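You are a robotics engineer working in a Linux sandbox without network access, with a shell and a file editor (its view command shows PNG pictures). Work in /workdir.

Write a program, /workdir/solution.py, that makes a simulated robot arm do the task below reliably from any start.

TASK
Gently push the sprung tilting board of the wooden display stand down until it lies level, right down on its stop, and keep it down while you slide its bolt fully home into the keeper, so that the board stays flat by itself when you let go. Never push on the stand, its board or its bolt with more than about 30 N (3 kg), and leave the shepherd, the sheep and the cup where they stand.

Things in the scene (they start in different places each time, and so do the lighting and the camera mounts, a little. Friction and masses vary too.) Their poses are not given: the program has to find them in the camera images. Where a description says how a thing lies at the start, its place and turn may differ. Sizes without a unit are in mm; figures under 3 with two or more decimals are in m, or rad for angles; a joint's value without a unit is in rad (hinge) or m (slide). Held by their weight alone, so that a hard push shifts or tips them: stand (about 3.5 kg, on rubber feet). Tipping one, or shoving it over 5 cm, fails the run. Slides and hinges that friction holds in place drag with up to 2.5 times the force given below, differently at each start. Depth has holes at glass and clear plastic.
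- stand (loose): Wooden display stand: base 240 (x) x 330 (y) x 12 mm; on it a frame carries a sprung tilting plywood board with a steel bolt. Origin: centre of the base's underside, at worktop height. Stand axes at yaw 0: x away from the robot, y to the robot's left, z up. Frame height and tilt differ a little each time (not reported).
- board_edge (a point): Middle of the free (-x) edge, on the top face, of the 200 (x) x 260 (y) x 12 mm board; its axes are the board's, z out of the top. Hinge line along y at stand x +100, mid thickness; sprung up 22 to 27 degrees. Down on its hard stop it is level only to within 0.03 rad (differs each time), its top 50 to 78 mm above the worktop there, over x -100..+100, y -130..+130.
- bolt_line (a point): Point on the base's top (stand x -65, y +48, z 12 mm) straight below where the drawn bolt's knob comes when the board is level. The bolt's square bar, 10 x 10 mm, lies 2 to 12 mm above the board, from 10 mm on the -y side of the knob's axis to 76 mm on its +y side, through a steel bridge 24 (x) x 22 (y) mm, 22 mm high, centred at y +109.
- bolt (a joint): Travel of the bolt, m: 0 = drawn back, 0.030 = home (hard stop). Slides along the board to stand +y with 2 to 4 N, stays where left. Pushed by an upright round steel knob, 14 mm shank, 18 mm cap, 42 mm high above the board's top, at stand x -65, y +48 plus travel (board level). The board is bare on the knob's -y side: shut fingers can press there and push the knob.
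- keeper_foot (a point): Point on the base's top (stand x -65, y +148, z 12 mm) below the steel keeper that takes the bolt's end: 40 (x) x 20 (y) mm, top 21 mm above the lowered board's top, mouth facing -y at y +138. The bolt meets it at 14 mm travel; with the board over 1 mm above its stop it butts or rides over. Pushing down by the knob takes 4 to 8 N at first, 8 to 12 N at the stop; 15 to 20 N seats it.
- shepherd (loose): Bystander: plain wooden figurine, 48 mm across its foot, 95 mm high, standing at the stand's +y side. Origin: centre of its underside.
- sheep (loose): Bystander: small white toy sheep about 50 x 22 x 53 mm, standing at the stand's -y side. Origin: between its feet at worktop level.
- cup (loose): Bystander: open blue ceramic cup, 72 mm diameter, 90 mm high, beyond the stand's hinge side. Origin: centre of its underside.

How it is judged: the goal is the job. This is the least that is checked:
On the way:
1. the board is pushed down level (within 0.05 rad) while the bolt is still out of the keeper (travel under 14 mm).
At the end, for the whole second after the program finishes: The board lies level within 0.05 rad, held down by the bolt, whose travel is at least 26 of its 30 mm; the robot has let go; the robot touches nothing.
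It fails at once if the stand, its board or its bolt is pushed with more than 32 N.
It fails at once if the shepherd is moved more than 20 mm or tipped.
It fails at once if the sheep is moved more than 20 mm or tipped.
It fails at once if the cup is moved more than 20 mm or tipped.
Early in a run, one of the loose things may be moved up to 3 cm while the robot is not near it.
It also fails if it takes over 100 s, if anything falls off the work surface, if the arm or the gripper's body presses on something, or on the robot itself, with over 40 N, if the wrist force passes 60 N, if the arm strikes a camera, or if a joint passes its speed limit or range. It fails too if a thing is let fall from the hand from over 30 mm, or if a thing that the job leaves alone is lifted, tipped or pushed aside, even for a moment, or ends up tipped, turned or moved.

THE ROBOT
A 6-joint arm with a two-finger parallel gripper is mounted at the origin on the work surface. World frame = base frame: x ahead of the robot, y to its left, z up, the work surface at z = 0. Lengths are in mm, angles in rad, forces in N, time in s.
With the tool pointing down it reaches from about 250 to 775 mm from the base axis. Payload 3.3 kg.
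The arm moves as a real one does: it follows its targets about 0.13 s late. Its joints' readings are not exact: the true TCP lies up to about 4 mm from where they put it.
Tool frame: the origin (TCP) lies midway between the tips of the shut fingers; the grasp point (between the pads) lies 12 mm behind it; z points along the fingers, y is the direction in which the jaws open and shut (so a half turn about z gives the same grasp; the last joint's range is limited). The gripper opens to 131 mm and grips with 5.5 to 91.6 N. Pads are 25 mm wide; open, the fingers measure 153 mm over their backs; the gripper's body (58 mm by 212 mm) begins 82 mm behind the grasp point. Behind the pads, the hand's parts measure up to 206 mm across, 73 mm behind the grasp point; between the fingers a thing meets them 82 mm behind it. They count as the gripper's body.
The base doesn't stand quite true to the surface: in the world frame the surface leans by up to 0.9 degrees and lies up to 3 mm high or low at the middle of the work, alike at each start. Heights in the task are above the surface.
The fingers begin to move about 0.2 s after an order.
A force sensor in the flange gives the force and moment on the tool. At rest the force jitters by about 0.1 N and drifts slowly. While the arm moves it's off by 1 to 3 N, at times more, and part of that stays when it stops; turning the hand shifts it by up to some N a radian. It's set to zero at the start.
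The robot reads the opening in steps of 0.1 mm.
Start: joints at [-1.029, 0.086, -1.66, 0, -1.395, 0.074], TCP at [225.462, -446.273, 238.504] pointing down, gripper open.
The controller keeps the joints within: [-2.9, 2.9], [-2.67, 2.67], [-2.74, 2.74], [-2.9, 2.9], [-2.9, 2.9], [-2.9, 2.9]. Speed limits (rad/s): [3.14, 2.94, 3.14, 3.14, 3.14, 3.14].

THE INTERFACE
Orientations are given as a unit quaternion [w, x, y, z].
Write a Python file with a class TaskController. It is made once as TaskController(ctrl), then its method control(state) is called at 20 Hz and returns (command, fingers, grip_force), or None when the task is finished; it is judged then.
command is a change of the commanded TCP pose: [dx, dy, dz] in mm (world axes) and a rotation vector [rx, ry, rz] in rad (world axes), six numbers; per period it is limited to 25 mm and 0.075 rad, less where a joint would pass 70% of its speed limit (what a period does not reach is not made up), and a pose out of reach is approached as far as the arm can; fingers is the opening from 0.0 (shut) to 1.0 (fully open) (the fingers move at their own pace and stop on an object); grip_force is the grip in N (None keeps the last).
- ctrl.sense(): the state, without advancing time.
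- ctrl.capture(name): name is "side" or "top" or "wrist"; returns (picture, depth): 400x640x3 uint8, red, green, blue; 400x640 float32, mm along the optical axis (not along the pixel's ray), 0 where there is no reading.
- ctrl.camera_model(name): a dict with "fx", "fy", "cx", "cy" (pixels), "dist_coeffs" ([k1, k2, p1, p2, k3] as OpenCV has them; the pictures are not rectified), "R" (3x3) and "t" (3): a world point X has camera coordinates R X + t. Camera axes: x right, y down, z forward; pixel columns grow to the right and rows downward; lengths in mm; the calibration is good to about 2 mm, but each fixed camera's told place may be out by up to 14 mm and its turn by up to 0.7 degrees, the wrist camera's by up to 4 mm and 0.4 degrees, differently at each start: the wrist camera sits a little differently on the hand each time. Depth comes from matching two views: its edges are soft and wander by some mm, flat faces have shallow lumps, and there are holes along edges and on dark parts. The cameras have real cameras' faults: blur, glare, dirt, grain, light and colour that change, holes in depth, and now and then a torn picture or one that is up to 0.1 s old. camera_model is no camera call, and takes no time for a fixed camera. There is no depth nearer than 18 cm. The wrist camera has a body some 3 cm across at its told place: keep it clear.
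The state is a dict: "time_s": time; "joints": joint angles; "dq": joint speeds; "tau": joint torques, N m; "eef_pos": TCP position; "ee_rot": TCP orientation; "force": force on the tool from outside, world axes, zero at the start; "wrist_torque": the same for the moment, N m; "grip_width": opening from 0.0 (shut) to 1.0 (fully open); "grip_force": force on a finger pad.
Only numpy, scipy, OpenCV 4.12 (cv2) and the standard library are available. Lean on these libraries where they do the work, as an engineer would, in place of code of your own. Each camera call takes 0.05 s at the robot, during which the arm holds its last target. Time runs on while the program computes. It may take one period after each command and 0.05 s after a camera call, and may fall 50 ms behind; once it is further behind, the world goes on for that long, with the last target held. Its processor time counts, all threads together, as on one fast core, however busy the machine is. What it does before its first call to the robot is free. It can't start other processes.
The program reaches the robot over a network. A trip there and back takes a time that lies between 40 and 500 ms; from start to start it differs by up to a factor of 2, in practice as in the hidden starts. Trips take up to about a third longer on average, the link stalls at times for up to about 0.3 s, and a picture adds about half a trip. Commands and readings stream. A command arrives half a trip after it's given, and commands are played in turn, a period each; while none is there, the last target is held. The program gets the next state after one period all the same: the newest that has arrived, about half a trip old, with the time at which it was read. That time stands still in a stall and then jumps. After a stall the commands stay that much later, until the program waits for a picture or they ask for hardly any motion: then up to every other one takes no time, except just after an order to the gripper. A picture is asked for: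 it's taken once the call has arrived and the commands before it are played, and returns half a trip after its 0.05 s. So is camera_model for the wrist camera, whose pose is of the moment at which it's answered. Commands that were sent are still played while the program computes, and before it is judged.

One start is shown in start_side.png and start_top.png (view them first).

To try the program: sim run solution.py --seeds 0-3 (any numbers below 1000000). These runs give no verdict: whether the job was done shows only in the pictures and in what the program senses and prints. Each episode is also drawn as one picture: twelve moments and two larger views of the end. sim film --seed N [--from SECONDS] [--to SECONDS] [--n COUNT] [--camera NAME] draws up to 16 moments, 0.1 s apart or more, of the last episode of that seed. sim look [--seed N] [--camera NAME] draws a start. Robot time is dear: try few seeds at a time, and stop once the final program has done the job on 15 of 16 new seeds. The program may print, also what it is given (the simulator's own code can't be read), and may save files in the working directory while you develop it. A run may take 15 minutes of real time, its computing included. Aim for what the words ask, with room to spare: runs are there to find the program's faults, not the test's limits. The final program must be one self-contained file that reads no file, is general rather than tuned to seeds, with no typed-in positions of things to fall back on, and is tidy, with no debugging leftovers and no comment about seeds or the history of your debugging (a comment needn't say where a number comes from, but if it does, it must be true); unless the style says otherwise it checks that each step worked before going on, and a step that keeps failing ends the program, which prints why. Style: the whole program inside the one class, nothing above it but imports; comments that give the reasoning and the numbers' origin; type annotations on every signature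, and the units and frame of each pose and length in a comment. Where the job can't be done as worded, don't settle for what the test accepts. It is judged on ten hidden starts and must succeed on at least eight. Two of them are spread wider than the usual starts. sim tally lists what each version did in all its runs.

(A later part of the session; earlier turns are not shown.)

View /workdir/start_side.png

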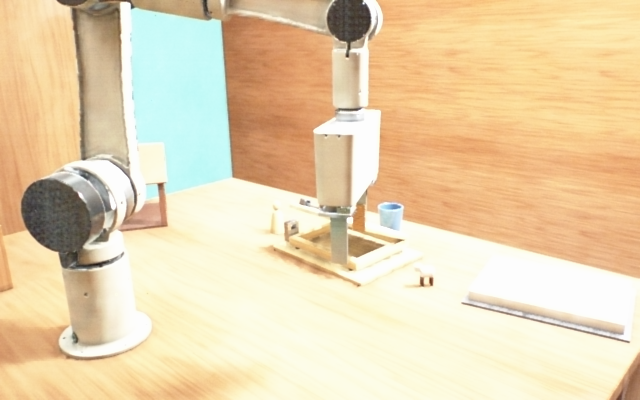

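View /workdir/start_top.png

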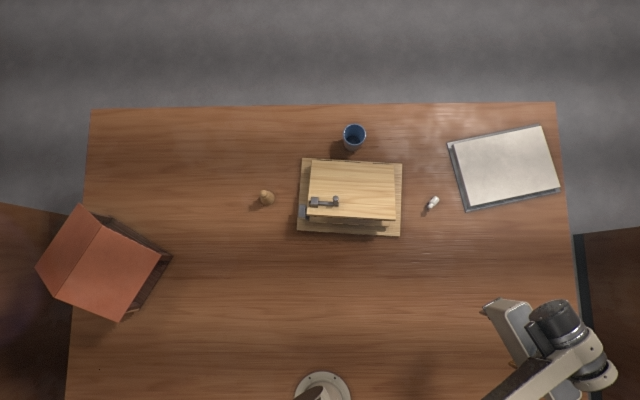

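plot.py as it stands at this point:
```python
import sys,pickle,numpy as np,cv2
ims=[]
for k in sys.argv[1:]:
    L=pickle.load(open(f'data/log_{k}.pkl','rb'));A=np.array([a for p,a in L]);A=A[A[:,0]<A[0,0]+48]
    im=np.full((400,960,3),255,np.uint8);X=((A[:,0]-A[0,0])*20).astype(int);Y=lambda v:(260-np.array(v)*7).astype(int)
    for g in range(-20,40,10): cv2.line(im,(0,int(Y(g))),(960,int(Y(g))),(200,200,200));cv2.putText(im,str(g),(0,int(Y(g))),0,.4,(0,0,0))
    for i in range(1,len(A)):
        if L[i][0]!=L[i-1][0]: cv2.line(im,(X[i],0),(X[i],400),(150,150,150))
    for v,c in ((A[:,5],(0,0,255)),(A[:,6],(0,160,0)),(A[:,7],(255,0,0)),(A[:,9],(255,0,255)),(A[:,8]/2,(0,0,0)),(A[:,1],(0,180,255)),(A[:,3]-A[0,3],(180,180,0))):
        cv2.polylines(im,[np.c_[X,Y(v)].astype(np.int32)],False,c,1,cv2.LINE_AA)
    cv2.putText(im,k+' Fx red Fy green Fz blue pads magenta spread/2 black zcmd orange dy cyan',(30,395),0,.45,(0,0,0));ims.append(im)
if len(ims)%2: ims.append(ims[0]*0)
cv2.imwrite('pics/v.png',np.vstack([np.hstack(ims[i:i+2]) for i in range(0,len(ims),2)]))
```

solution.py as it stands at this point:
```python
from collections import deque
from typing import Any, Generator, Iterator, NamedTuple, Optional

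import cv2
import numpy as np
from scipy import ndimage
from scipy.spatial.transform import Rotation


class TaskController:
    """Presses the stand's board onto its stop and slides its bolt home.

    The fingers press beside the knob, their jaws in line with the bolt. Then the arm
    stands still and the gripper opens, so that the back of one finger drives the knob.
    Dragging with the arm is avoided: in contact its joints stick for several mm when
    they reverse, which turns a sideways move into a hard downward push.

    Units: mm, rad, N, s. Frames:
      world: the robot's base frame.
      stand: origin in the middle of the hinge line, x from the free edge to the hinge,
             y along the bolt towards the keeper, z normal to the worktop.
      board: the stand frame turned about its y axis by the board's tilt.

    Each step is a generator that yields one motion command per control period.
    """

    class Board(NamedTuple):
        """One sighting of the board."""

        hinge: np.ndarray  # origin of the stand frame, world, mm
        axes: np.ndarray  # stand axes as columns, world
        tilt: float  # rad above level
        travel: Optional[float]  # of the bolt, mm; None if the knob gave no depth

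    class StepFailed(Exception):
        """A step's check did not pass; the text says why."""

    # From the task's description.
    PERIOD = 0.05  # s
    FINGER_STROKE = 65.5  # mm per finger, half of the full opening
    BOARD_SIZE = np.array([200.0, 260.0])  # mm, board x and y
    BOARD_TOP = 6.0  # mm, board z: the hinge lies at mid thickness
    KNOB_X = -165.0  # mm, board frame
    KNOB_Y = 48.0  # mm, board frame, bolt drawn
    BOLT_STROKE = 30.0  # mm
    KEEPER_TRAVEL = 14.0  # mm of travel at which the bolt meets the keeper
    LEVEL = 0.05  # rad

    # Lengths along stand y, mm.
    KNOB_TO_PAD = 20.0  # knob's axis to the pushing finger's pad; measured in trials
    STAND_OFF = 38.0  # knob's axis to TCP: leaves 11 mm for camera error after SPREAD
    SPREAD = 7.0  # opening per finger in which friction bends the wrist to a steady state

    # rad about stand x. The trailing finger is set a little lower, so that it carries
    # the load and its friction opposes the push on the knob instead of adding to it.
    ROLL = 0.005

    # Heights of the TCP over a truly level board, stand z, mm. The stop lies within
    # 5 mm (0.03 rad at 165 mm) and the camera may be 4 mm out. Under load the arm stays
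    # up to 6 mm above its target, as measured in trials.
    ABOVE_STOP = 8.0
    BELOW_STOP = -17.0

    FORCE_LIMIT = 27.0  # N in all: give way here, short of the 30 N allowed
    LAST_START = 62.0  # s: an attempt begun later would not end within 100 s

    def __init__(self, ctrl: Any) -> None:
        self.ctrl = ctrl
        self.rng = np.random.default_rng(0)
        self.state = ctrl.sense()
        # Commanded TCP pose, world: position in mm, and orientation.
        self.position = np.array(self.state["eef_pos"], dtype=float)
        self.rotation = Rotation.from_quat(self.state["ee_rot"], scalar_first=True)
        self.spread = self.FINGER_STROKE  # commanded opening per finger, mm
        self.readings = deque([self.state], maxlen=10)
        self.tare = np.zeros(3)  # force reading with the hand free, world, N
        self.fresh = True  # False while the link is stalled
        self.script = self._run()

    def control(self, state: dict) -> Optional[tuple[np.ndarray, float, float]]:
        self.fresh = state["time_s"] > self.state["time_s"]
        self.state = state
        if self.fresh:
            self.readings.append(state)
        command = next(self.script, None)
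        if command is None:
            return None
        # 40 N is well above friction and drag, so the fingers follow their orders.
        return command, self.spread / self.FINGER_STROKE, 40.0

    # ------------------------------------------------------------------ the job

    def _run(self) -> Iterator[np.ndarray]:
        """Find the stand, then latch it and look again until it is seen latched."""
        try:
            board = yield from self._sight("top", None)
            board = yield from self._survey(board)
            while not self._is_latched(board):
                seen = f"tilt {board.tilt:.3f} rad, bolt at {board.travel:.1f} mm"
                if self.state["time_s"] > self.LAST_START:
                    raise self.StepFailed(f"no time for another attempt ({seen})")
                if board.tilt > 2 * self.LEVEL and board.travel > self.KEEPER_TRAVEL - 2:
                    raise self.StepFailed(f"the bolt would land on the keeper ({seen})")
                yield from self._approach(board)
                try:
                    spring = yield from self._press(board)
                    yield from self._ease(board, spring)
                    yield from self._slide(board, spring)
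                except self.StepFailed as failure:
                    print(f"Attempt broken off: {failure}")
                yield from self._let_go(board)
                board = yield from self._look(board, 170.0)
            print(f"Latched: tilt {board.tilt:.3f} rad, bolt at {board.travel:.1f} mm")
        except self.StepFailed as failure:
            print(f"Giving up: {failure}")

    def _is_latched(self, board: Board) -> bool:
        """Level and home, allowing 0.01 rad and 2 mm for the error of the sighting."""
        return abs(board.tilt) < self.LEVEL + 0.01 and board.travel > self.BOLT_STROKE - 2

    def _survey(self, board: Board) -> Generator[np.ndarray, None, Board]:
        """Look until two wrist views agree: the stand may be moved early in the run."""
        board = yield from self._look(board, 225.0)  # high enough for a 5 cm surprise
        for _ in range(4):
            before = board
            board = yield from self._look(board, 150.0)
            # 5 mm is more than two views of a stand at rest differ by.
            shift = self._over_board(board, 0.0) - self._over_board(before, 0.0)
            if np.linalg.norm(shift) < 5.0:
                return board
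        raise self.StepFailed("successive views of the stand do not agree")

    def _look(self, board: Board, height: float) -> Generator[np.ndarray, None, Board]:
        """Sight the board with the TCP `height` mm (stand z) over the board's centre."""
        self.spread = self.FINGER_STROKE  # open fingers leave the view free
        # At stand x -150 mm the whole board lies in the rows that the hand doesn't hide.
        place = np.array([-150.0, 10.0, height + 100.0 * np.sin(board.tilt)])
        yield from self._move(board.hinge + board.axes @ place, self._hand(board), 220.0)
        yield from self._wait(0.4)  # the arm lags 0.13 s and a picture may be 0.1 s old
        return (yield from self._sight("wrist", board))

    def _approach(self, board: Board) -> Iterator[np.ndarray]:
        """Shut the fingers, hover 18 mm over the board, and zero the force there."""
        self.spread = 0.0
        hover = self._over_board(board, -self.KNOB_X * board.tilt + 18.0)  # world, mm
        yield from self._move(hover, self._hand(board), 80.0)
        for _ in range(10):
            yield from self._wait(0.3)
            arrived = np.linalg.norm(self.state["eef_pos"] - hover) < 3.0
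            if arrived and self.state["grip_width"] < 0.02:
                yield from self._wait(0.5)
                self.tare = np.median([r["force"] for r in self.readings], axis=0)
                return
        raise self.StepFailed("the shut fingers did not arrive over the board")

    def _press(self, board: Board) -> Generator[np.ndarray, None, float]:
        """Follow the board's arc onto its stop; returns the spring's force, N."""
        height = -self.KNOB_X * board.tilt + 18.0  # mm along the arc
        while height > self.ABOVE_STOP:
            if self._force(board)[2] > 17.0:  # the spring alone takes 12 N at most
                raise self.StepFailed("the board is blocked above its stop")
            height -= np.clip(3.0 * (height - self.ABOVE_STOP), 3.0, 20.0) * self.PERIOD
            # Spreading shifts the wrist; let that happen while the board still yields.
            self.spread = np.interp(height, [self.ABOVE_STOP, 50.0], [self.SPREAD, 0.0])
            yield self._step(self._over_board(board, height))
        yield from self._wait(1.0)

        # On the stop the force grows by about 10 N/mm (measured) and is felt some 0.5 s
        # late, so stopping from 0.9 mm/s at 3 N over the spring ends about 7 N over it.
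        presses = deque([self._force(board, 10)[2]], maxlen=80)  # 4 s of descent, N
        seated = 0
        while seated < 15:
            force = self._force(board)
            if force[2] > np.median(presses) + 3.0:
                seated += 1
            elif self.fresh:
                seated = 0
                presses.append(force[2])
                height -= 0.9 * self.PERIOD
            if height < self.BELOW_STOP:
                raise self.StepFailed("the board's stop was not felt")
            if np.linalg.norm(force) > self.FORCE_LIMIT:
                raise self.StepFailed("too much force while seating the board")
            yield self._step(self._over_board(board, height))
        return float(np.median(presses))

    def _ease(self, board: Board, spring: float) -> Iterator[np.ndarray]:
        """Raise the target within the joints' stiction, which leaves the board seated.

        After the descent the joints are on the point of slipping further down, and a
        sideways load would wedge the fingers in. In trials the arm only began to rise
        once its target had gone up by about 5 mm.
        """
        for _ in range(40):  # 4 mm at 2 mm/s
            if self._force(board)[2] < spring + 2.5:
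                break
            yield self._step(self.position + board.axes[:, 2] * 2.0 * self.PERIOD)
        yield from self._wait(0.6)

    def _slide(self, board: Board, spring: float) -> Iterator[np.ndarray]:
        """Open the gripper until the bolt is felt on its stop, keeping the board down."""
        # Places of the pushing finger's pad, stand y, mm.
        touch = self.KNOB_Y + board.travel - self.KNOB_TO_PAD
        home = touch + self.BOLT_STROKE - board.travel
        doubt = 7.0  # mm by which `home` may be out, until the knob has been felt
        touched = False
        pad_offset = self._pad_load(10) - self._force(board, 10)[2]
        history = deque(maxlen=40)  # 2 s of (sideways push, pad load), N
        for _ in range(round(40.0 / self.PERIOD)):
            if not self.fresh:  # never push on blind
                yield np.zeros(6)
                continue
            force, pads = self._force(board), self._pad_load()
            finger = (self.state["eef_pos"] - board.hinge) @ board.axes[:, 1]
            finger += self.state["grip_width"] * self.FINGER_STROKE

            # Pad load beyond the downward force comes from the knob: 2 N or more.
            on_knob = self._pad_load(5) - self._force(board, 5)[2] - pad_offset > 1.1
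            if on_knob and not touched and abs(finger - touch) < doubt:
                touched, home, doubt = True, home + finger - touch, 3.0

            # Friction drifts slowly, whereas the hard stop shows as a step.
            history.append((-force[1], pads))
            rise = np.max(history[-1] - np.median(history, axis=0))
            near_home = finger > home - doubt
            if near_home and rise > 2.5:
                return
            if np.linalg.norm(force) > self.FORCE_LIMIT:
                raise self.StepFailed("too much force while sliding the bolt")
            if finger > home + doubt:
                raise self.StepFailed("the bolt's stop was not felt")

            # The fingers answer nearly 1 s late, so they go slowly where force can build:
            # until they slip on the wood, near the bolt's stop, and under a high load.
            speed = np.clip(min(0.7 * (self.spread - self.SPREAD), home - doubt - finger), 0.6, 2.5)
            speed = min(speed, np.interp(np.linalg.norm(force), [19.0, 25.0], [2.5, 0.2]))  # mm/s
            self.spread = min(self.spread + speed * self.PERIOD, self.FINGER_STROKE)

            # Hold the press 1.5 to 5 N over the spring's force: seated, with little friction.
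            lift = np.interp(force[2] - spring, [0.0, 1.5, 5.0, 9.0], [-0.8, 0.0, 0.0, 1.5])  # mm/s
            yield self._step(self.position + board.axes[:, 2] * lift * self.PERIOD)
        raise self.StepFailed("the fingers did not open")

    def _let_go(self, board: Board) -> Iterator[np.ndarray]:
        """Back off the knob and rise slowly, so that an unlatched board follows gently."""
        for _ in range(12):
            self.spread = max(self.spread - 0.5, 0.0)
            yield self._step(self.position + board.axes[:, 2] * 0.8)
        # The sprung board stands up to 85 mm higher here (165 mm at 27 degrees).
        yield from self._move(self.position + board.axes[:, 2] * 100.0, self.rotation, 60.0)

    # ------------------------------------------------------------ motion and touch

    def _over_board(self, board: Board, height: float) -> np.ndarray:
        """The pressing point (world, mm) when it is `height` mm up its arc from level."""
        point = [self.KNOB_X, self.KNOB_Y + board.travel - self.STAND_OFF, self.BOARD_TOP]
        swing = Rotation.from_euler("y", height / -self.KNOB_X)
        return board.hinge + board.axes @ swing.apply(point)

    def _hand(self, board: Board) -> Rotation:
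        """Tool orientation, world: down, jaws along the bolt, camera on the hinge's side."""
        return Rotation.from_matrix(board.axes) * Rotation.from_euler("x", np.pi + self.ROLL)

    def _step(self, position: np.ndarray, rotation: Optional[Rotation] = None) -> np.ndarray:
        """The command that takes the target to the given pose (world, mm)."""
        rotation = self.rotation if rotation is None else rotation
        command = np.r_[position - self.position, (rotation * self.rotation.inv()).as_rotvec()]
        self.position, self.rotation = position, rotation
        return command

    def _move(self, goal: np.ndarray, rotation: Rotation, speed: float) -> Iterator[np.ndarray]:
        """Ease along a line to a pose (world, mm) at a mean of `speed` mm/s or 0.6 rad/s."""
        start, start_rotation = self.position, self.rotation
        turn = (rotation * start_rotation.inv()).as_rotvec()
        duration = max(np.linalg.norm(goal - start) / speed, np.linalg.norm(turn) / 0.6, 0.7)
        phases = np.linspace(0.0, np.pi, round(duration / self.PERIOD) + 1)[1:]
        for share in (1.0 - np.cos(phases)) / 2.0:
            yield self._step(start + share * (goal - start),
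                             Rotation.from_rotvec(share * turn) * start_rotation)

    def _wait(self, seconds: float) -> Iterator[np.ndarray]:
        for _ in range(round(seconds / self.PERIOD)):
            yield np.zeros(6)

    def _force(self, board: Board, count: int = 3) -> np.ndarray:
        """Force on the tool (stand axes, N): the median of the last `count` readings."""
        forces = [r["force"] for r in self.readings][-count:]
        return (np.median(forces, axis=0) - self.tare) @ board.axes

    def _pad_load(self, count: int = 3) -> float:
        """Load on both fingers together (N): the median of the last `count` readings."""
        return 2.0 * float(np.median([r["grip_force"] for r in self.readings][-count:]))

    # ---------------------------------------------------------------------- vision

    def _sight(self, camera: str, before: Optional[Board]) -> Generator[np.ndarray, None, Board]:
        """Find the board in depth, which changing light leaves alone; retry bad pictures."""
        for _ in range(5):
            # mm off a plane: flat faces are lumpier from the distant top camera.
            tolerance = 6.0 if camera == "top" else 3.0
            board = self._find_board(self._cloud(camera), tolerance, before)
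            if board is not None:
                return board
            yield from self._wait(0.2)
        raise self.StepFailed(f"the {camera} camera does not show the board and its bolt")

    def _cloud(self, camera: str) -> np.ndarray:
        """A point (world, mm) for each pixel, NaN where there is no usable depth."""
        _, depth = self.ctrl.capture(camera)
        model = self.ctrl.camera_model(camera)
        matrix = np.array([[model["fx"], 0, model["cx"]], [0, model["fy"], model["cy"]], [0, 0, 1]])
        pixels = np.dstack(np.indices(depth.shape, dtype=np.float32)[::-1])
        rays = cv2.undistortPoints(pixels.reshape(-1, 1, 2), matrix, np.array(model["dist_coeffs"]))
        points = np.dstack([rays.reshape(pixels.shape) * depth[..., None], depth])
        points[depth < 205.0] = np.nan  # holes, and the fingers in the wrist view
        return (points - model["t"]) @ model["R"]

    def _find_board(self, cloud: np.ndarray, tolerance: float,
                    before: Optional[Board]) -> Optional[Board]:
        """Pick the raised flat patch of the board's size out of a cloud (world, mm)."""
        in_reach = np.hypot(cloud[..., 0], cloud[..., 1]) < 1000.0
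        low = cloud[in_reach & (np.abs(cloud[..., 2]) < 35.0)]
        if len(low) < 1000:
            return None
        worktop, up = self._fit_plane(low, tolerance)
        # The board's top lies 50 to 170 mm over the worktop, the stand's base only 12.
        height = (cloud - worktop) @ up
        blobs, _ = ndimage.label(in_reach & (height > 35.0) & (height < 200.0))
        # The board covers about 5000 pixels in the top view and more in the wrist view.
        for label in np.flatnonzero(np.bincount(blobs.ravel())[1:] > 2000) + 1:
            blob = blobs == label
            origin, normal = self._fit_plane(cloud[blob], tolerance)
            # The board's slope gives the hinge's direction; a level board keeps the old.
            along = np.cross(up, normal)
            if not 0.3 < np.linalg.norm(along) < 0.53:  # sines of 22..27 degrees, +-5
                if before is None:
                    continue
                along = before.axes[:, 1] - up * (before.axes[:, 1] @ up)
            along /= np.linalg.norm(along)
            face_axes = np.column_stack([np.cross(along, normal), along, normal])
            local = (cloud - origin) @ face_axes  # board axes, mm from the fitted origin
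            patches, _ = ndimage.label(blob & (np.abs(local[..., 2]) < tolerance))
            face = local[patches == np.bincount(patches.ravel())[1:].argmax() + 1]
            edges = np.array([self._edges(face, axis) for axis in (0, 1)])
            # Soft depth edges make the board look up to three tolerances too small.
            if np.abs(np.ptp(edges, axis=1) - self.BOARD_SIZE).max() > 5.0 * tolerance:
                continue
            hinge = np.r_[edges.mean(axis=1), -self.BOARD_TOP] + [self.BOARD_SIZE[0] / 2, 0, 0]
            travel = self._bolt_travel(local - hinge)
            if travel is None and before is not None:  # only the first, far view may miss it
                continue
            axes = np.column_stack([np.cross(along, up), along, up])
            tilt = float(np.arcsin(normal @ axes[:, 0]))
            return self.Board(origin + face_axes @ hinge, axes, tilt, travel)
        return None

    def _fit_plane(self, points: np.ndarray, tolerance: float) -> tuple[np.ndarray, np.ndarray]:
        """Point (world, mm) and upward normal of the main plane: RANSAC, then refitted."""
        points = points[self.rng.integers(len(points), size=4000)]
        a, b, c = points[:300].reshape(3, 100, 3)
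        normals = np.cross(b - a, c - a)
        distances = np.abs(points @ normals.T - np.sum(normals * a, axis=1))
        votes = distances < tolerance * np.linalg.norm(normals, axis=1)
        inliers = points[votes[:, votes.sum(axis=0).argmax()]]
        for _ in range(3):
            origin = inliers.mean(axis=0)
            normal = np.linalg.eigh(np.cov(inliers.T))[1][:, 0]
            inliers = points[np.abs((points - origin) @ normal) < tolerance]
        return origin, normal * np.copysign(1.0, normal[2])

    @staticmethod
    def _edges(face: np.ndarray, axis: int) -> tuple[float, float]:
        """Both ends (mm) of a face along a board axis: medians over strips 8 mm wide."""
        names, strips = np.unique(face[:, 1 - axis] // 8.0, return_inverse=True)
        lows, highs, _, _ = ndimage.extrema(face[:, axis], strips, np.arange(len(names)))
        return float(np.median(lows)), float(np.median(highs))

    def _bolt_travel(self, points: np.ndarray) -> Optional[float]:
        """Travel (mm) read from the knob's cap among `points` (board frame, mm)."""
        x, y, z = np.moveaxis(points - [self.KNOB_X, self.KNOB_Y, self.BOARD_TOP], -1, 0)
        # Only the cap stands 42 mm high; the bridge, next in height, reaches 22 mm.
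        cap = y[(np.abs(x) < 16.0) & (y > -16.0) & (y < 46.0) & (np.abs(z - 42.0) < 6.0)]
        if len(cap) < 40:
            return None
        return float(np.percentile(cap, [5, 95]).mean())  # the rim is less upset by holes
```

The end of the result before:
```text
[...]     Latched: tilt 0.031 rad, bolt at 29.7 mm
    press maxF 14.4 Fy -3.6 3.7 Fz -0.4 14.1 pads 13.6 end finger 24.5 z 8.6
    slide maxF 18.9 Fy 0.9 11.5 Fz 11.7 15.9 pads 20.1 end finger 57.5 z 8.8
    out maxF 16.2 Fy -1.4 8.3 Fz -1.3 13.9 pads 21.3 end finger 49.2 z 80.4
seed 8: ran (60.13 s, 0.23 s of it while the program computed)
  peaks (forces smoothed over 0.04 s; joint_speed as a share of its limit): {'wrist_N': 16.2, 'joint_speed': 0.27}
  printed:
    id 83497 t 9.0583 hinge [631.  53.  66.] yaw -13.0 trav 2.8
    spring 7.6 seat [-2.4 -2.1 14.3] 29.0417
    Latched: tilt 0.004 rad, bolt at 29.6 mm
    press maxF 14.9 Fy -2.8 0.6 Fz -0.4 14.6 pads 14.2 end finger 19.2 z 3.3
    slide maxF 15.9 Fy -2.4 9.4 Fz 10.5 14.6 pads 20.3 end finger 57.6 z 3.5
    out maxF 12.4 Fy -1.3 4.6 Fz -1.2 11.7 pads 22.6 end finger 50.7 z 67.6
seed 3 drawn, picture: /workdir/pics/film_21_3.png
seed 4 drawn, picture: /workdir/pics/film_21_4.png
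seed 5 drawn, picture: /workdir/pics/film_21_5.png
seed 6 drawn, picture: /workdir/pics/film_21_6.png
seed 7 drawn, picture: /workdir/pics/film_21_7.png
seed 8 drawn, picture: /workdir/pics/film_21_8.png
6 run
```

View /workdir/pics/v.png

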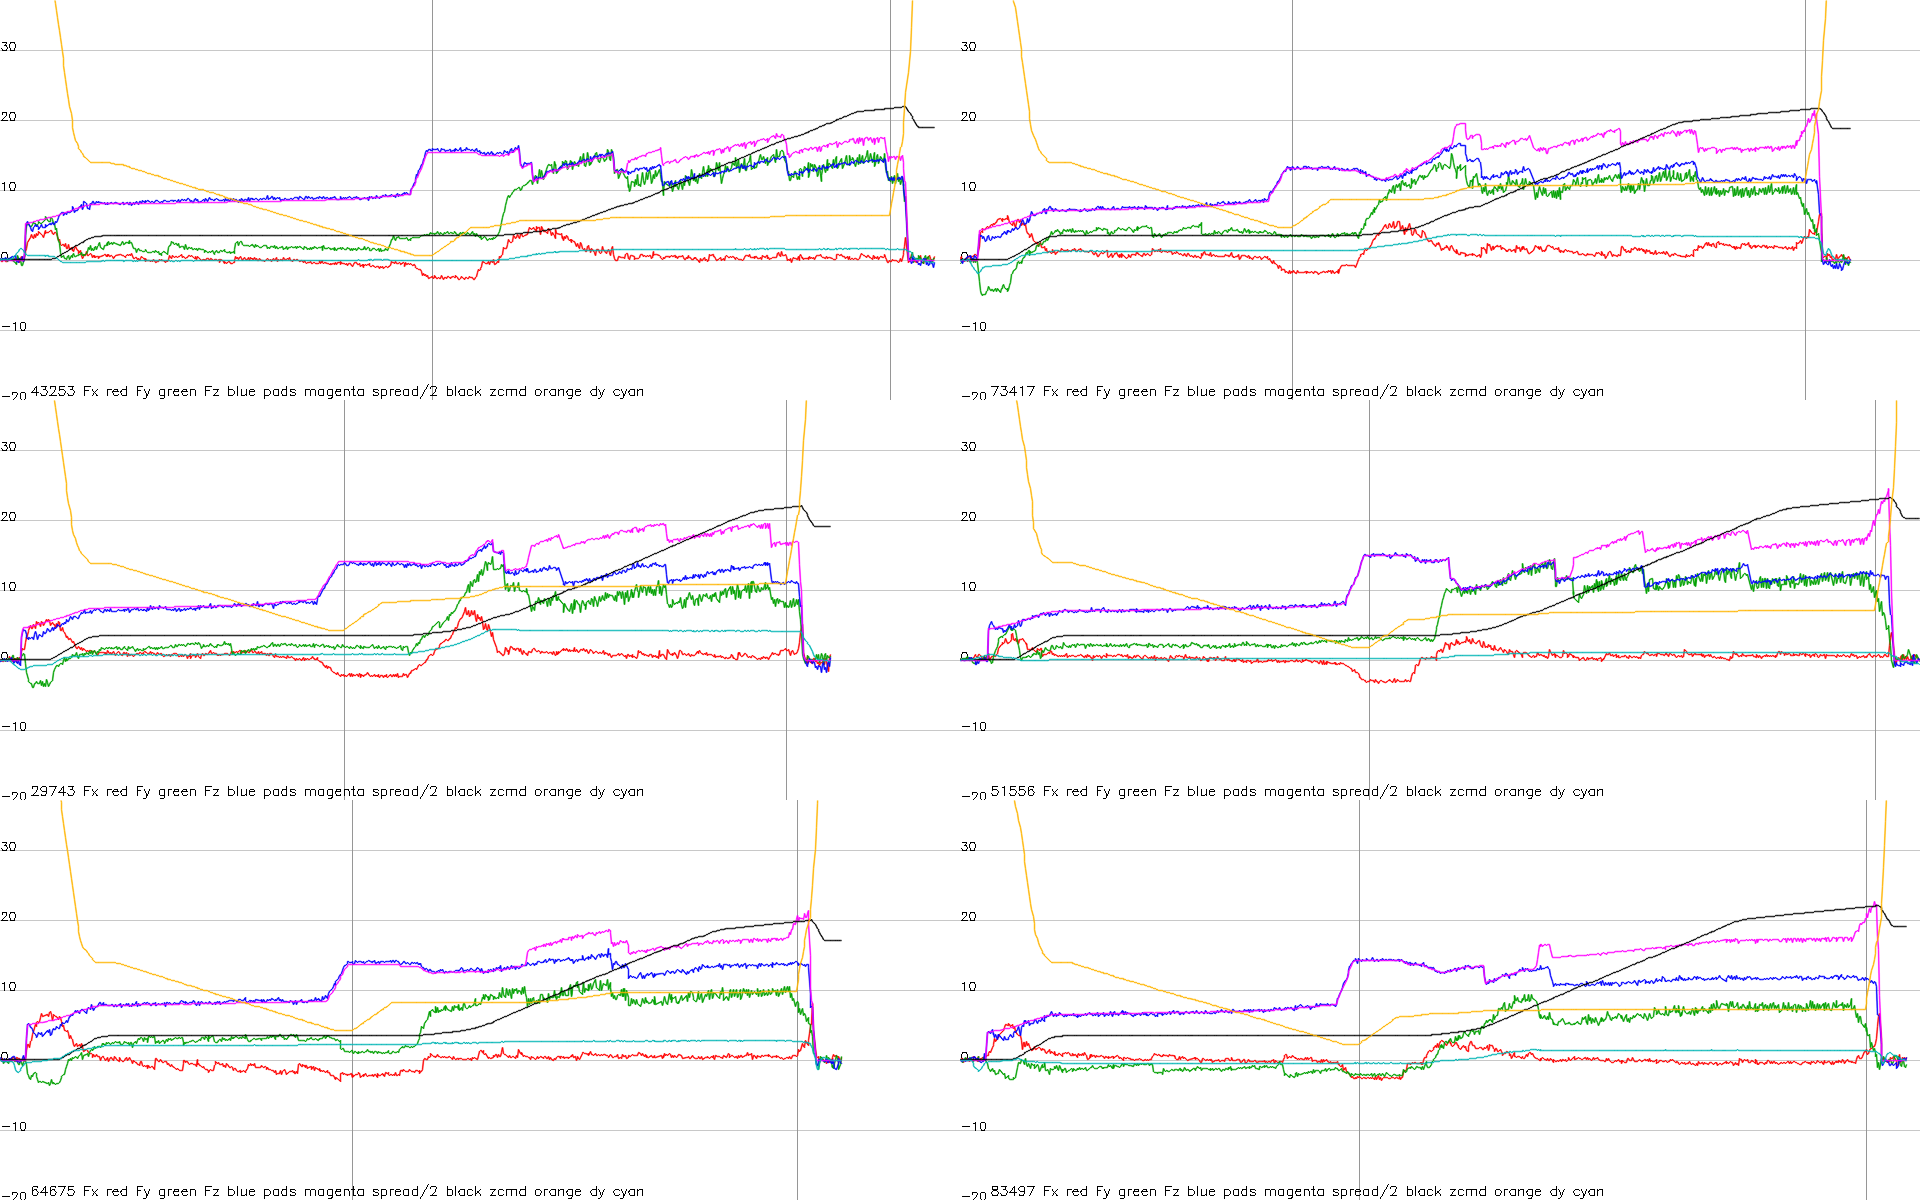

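```bash
cd /workdir; python3 - <<'E'
s=open('solution.py').read()
def rep(a,b):
    global s
    assert s.count(a)==1,a
    s=s.replace(a,b)
rep('''            # Friction drifts slowly, whereas the hard stop shows as a step.
            history.append((-force[1], pads))
            rise = np.max(history[-1] - np.median(history, axis=0))
            near_home = finger > home - doubt
            if near_home and rise > 2.5:
''','''            # The hard stop shows as a step in the sideways force or in the pad load. Both
            # are taken against the press: the trailing finger's friction about equals it
            # (measured), so a slip of the arm, which lowers all three, makes no step.
            history.append((force[2] - force[1], pads - force[2]))
            rise = np.max(history[-1] - np.median(history, axis=0))
            if finger > home - doubt and rise > 3.0:
''')
rep("history = deque(maxlen=40)  # 2 s of (sideways push, pad load), N","history = deque(maxlen=50)  # 2.5 s of two measures of the push on the knob, N")
rep("for _ in range(round(40.0 / self.PERIOD)):",'while self.state["time_s"] < self.DEADLINE:')
rep('"the fingers did not open"','"time ran out while sliding the bolt"')
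rep("if finger > home + doubt:","if finger > home + doubt + 2.0:  # the wrist yields up to 2 mm before the step shows")
rep('''    LAST_START = 62.0  # s: an attempt begun later would not end within 100 s
''','''    LAST_START = 66.0  # s: even finishing off a half-shot bolt takes over 25 s
    DEADLINE = 92.0  # s: leaves 8 of the 100 s to let go and look
''')
rep("0.01 rad and 2 mm","0.01 rad and 2.5 mm");rep("self.BOLT_STROKE - 2\n","self.BOLT_STROKE - 2.5\n")
rep("ends about 7 N over it","ends 5 to 7 N over it")
open('solution.py','w').write(s)
E
sh mkdbg.sh; python3 - <<'E'
s=open('/workdir/dbg.py').read()
s+='''
    once=False
    def _slide(s,b,sp):
        for c in super()._slide(b,sp):
            if not s.once and s.spread>37: s.once=True; return
            yield c
'''
open('/workdir/fault.py','w').write(s)
E
sim run fault.py --seeds 9-10 | tee out.txt;  sim run dbg.py --seeds 3,5 | tee -a out.txt; python3 plot.py 43253 29743
```

View /workdir/pics/v.png

```text
seed 9: ran (81.59 s, 0.29 s of it while the program computed)
  peaks (forces smoothed over 0.04 s; joint_speed as a share of its limit): {'wrist_N': 14.74, 'joint_speed': 0.21}
  printed:
    id 80557 t 9.2333 hinge [795.  28.  65.] yaw 21.0 trav 5.2
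    spring 8.3 seat [-4.1  0.2 13.9] 28.6583
    id 80557 t 53.5167 hinge [797.  29.  65.] yaw 21.0 trav 21.3
    spring 0.2 seat [-0.6  0.3  6.2] 62.2833
    Giving up: no time for another attempt (tilt 0.034 rad, bolt at 21.0 mm)
    press maxF 14.7 Fy -2.0 5.2 Fz -0.9 14.0 pads 13.5 end finger 37.9 z 9.8
    slide maxF 14.8 Fy -1.4 6.9 Fz -0.7 14.2 pads 16.1 end finger 51.6 z 15.0
    out maxF 14.7 Fy -4.0 5.9 Fz -1.4 13.8 pads 16.2 end finger 46.5 z 93.2
seed 10: ran (54.63 s, 0.28 s of it while the program computed)
  peaks (forces smoothed over 0.04 s; joint_speed as a share of its limit): {'wrist_N': 21.34, 'joint_speed': 0.26}
  printed:
    id 64487 t 8.05 hinge [664.  28.  57.] yaw -7.0 trav 5.2
    spring 9.0 seat [-3.1  4.4 14.7] 29.825
    Latched: tilt -0.010 rad, bolt at 28.9 mm
    press maxF 15.9 Fy -1.0 5.1 Fz -0.5 14.9 pads 14.8 end finger 22.7 z 4.7
    slide maxF 21.5 Fy 4.0 14.3 Fz 11.4 16.4 pads 20.6 end finger 53.7 z 5.0
    out maxF 18.2 Fy -0.7 12.1 Fz -1.0 13.6 pads 19.4 end finger 45.8 z 78.9
seed 9 drawn, picture: /workdir/pics/film_23_9.png
seed 10 drawn, picture: /workdir/pics/film_23_10.png
2 run
seed 3: ran (62.89 s, 0.28 s of it while the program computed)
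  peaks (forces smoothed over 0.04 s; joint_speed as a share of its limit): {'wrist_N': 21.91, 'joint_speed': 0.22}
  printed:
    id 43253 t 9.15 hinge [656. -52.  53.] yaw 16.0 trav 1.2
    spring 8.9 seat [-2.4  3.7 15.7] 30.7833
    Latched: tilt 0.007 rad, bolt at 30.2 mm
    press maxF 16.5 Fy -0.8 6.2 Fz -0.3 15.8 pads 15.4 end finger 17.9 z 5.3
    slide maxF 22.0 Fy 2.8 15.7 Fz 10.6 16.3 pads 18.0 end finger 57.6 z 5.9
    out maxF 15.4 Fy -1.0 9.7 Fz -1.0 11.9 pads 21.0 end finger 50.3 z 70.0
seed 5: ran (57.74 s, 0.28 s of it while the program computed)
  peaks (forces smoothed over 0.04 s; joint_speed as a share of its limit): {'wrist_N': 22.87, 'joint_speed': 0.22}
  printed:
    id 29743 t 9.2583 hinge [787. -57.  49.] yaw -13.0 trav 0.5
    spring 8.1 seat [-2.2  2.  13.7] 26.4583
    Latched: tilt 0.004 rad, bolt at 30.7 mm
    press maxF 14.0 Fy -4.0 2.6 Fz -0.9 13.7 pads 14.1 end finger 18.1 z 8.9
    slide maxF 22.7 Fy 0.7 14.8 Fz 10.5 16.8 pads 20.2 end finger 59.7 z 9.3
    out maxF 12.5 Fy -1.2 5.8 Fz -1.6 11.2 pads 21.2 end finger 50.2 z 68.3
seed 3 drawn, picture: /workdir/pics/film_25_3.png
seed 5 drawn, picture: /workdir/pics/film_25_5.png
2 run
```

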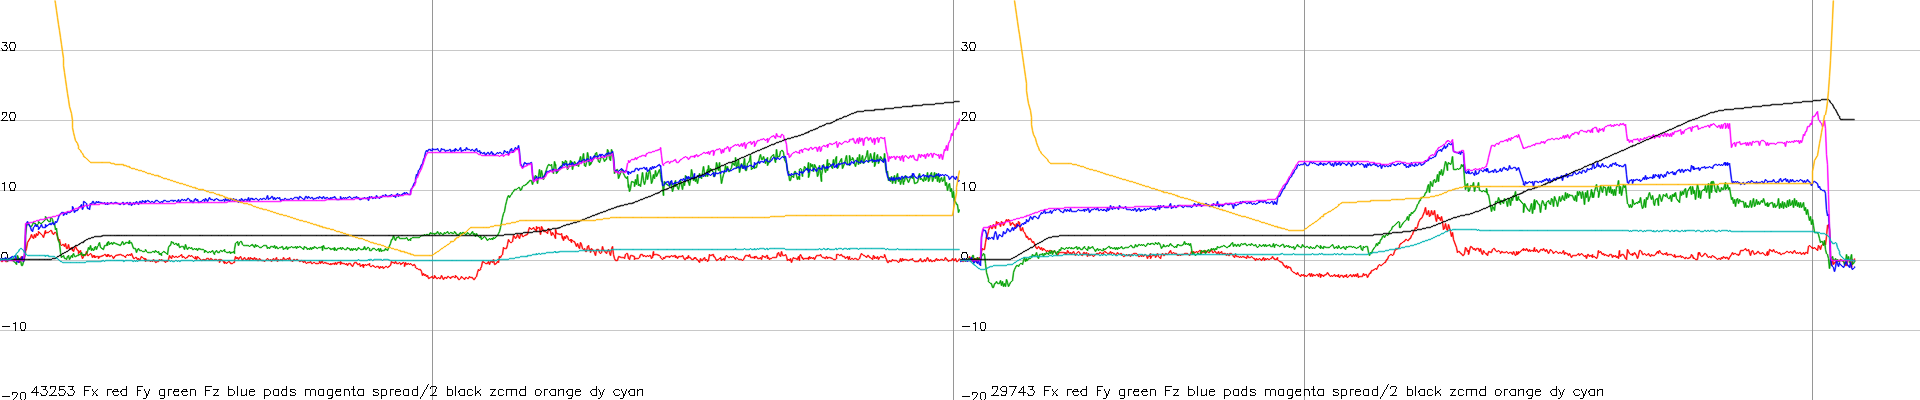

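```bash
cd /workdir; python3 - <<'E'
s=open('solution.py').read()
def rep(a,b):
    global s
    assert s.count(a)==1,a
    s=s.replace(a,b)
rep('''        while seated < 15:
            force = self._force(board)
            if force[2] > np.median(presses) + 3.0:
''','''        while seated < 15:  # periods for which the force must last
            force = self._force(board)
            # The spring takes 8 N at least, even if a half-shot bolt keeps it from being felt.
            spring = max(float(np.median(presses)), 8.0)
            if force[2] > spring + 3.0:
''')
rep("        return float(np.median(presses))\n","        return spring\n")
rep("                touched, home, doubt = True, home + finger - touch, 3.0\n","                home += finger - touch\n                touched, touch, doubt = True, finger, 3.0\n")
rep("if finger > home - doubt and rise > 3.0:","if rise > 3.0 and finger > max(home - doubt, touch + doubt):  # not the first touch")
rep("mm by which `home` may be out","mm by which both may be out")
open('solution.py','w').write(s)
E
sh mkdbg.sh; (cat dbg.py; tail -6 fault.py) > f2.py; sim run f2.py --seeds 9; sim run solution.py --seeds 100-107
```

```text
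seed 9: ran (88.97 s, 0.31 s of it while the program computed)
  peaks (forces smoothed over 0.04 s; joint_speed as a share of its limit): {'wrist_N': 19.87, 'joint_speed': 0.21}
  printed:
    id 80557 t 9.2333 hinge [795.  28.  65.] yaw 21.0 trav 5.2
    spring 8.3 seat [-4.1  0.2 13.9] 28.6583
    id 80557 t 53.5167 hinge [797.  29.  65.] yaw 21.0 trav 21.3
    spring 8.0 seat [-3.7  0.6 14.7] 65.3667
    Latched: tilt 0.034 rad, bolt at 29.7 mm
    press maxF 15.4 Fy -2.0 5.2 Fz -0.9 14.9 pads 14.4 end finger 37.9 z 8.2
    slide maxF 19.7 Fy -0.6 12.3 Fz 10.3 17.4 pads 17.6 end finger 59.8 z 8.5
    out maxF 14.7 Fy -3.5 6.5 Fz -1.5 13.8 pads 20.2 end finger 52.1 z 85.6
seed 9 drawn, picture: /workdir/pics/film_26_9.png
1 run
seed 100: ran (52.1 s, 0.23 s of it while the program computed)
  peaks (forces smoothed over 0.04 s; joint_speed as a share of its limit): {'wrist_N': 24.57, 'joint_speed': 0.25}
  printed:
    Latched: tilt 0.015 rad, bolt at 29.5 mm
seed 101: ran (56.48 s, 0.26 s of it while the program computed)
  peaks (forces smoothed over 0.04 s; joint_speed as a share of its limit): {'wrist_N': 20.63, 'joint_speed': 0.22}
  printed:
    Latched: tilt 0.034 rad, bolt at 29.7 mm
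seed 102: ran (52.73 s, 0.23 s of it while the program computed)
  peaks (forces smoothed over 0.04 s; joint_speed as a share of its limit): {'wrist_N': 16.36, 'joint_speed': 0.23}
  printed:
    Latched: tilt 0.009 rad, bolt at 28.9 mm
seed 103: ran (66.73 s, 0.24 s of it while the program computed)
  peaks (forces smoothed over 0.04 s; joint_speed as a share of its limit): {'wrist_N': 17.03, 'joint_speed': 0.22}
  printed:
    Latched: tilt -0.011 rad, bolt at 30.0 mm
seed 104: ran (56.04 s, 0.23 s of it while the program computed)
  peaks (forces smoothed over 0.04 s; joint_speed as a share of its limit): {'wrist_N': 14.6, 'joint_speed': 0.23}
  printed:
    Latched: tilt 0.025 rad, bolt at 30.1 mm
seed 105: ran (63.09 s, 0.24 s of it while the program computed)
  peaks (forces smoothed over 0.04 s; joint_speed as a share of its limit): {'wrist_N': 21.56, 'joint_speed': 0.24}
  printed:
    Latched: tilt -0.006 rad, bolt at 29.3 mm
seed 106: ran (66.74 s, 0.25 s of it while the program computed)
  peaks (forces smoothed over 0.04 s; joint_speed as a share of its limit): {'wrist_N': 21.46, 'joint_speed': 0.21}
  printed:
    Latched: tilt -0.010 rad, bolt at 30.4 mm
seed 107: ran (58.41 s, 0.25 s of it while the program computed)
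  peaks (forces smoothed over 0.04 s; joint_speed as a share of its limit): {'wrist_N': 21.23, 'joint_speed': 0.22}
  printed:
    Latched: tilt -0.013 rad, bolt at 29.5 mm
seed 100 drawn, picture: /workdir/pics/film_34_100.png
seed 101 drawn, picture: /workdir/pics/film_34_101.png
seed 102 drawn, picture: /workdir/pics/film_34_102.png
seed 103 drawn, picture: /workdir/pics/film_34_103.png
seed 104 drawn, picture: /workdir/pics/film_34_104.png
seed 105 drawn, picture: /workdir/pics/film_34_105.png
seed 106 drawn, picture: /workdir/pics/film_34_106.png
seed 107 drawn, picture: /workdir/pics/film_34_107.png
8 run
```

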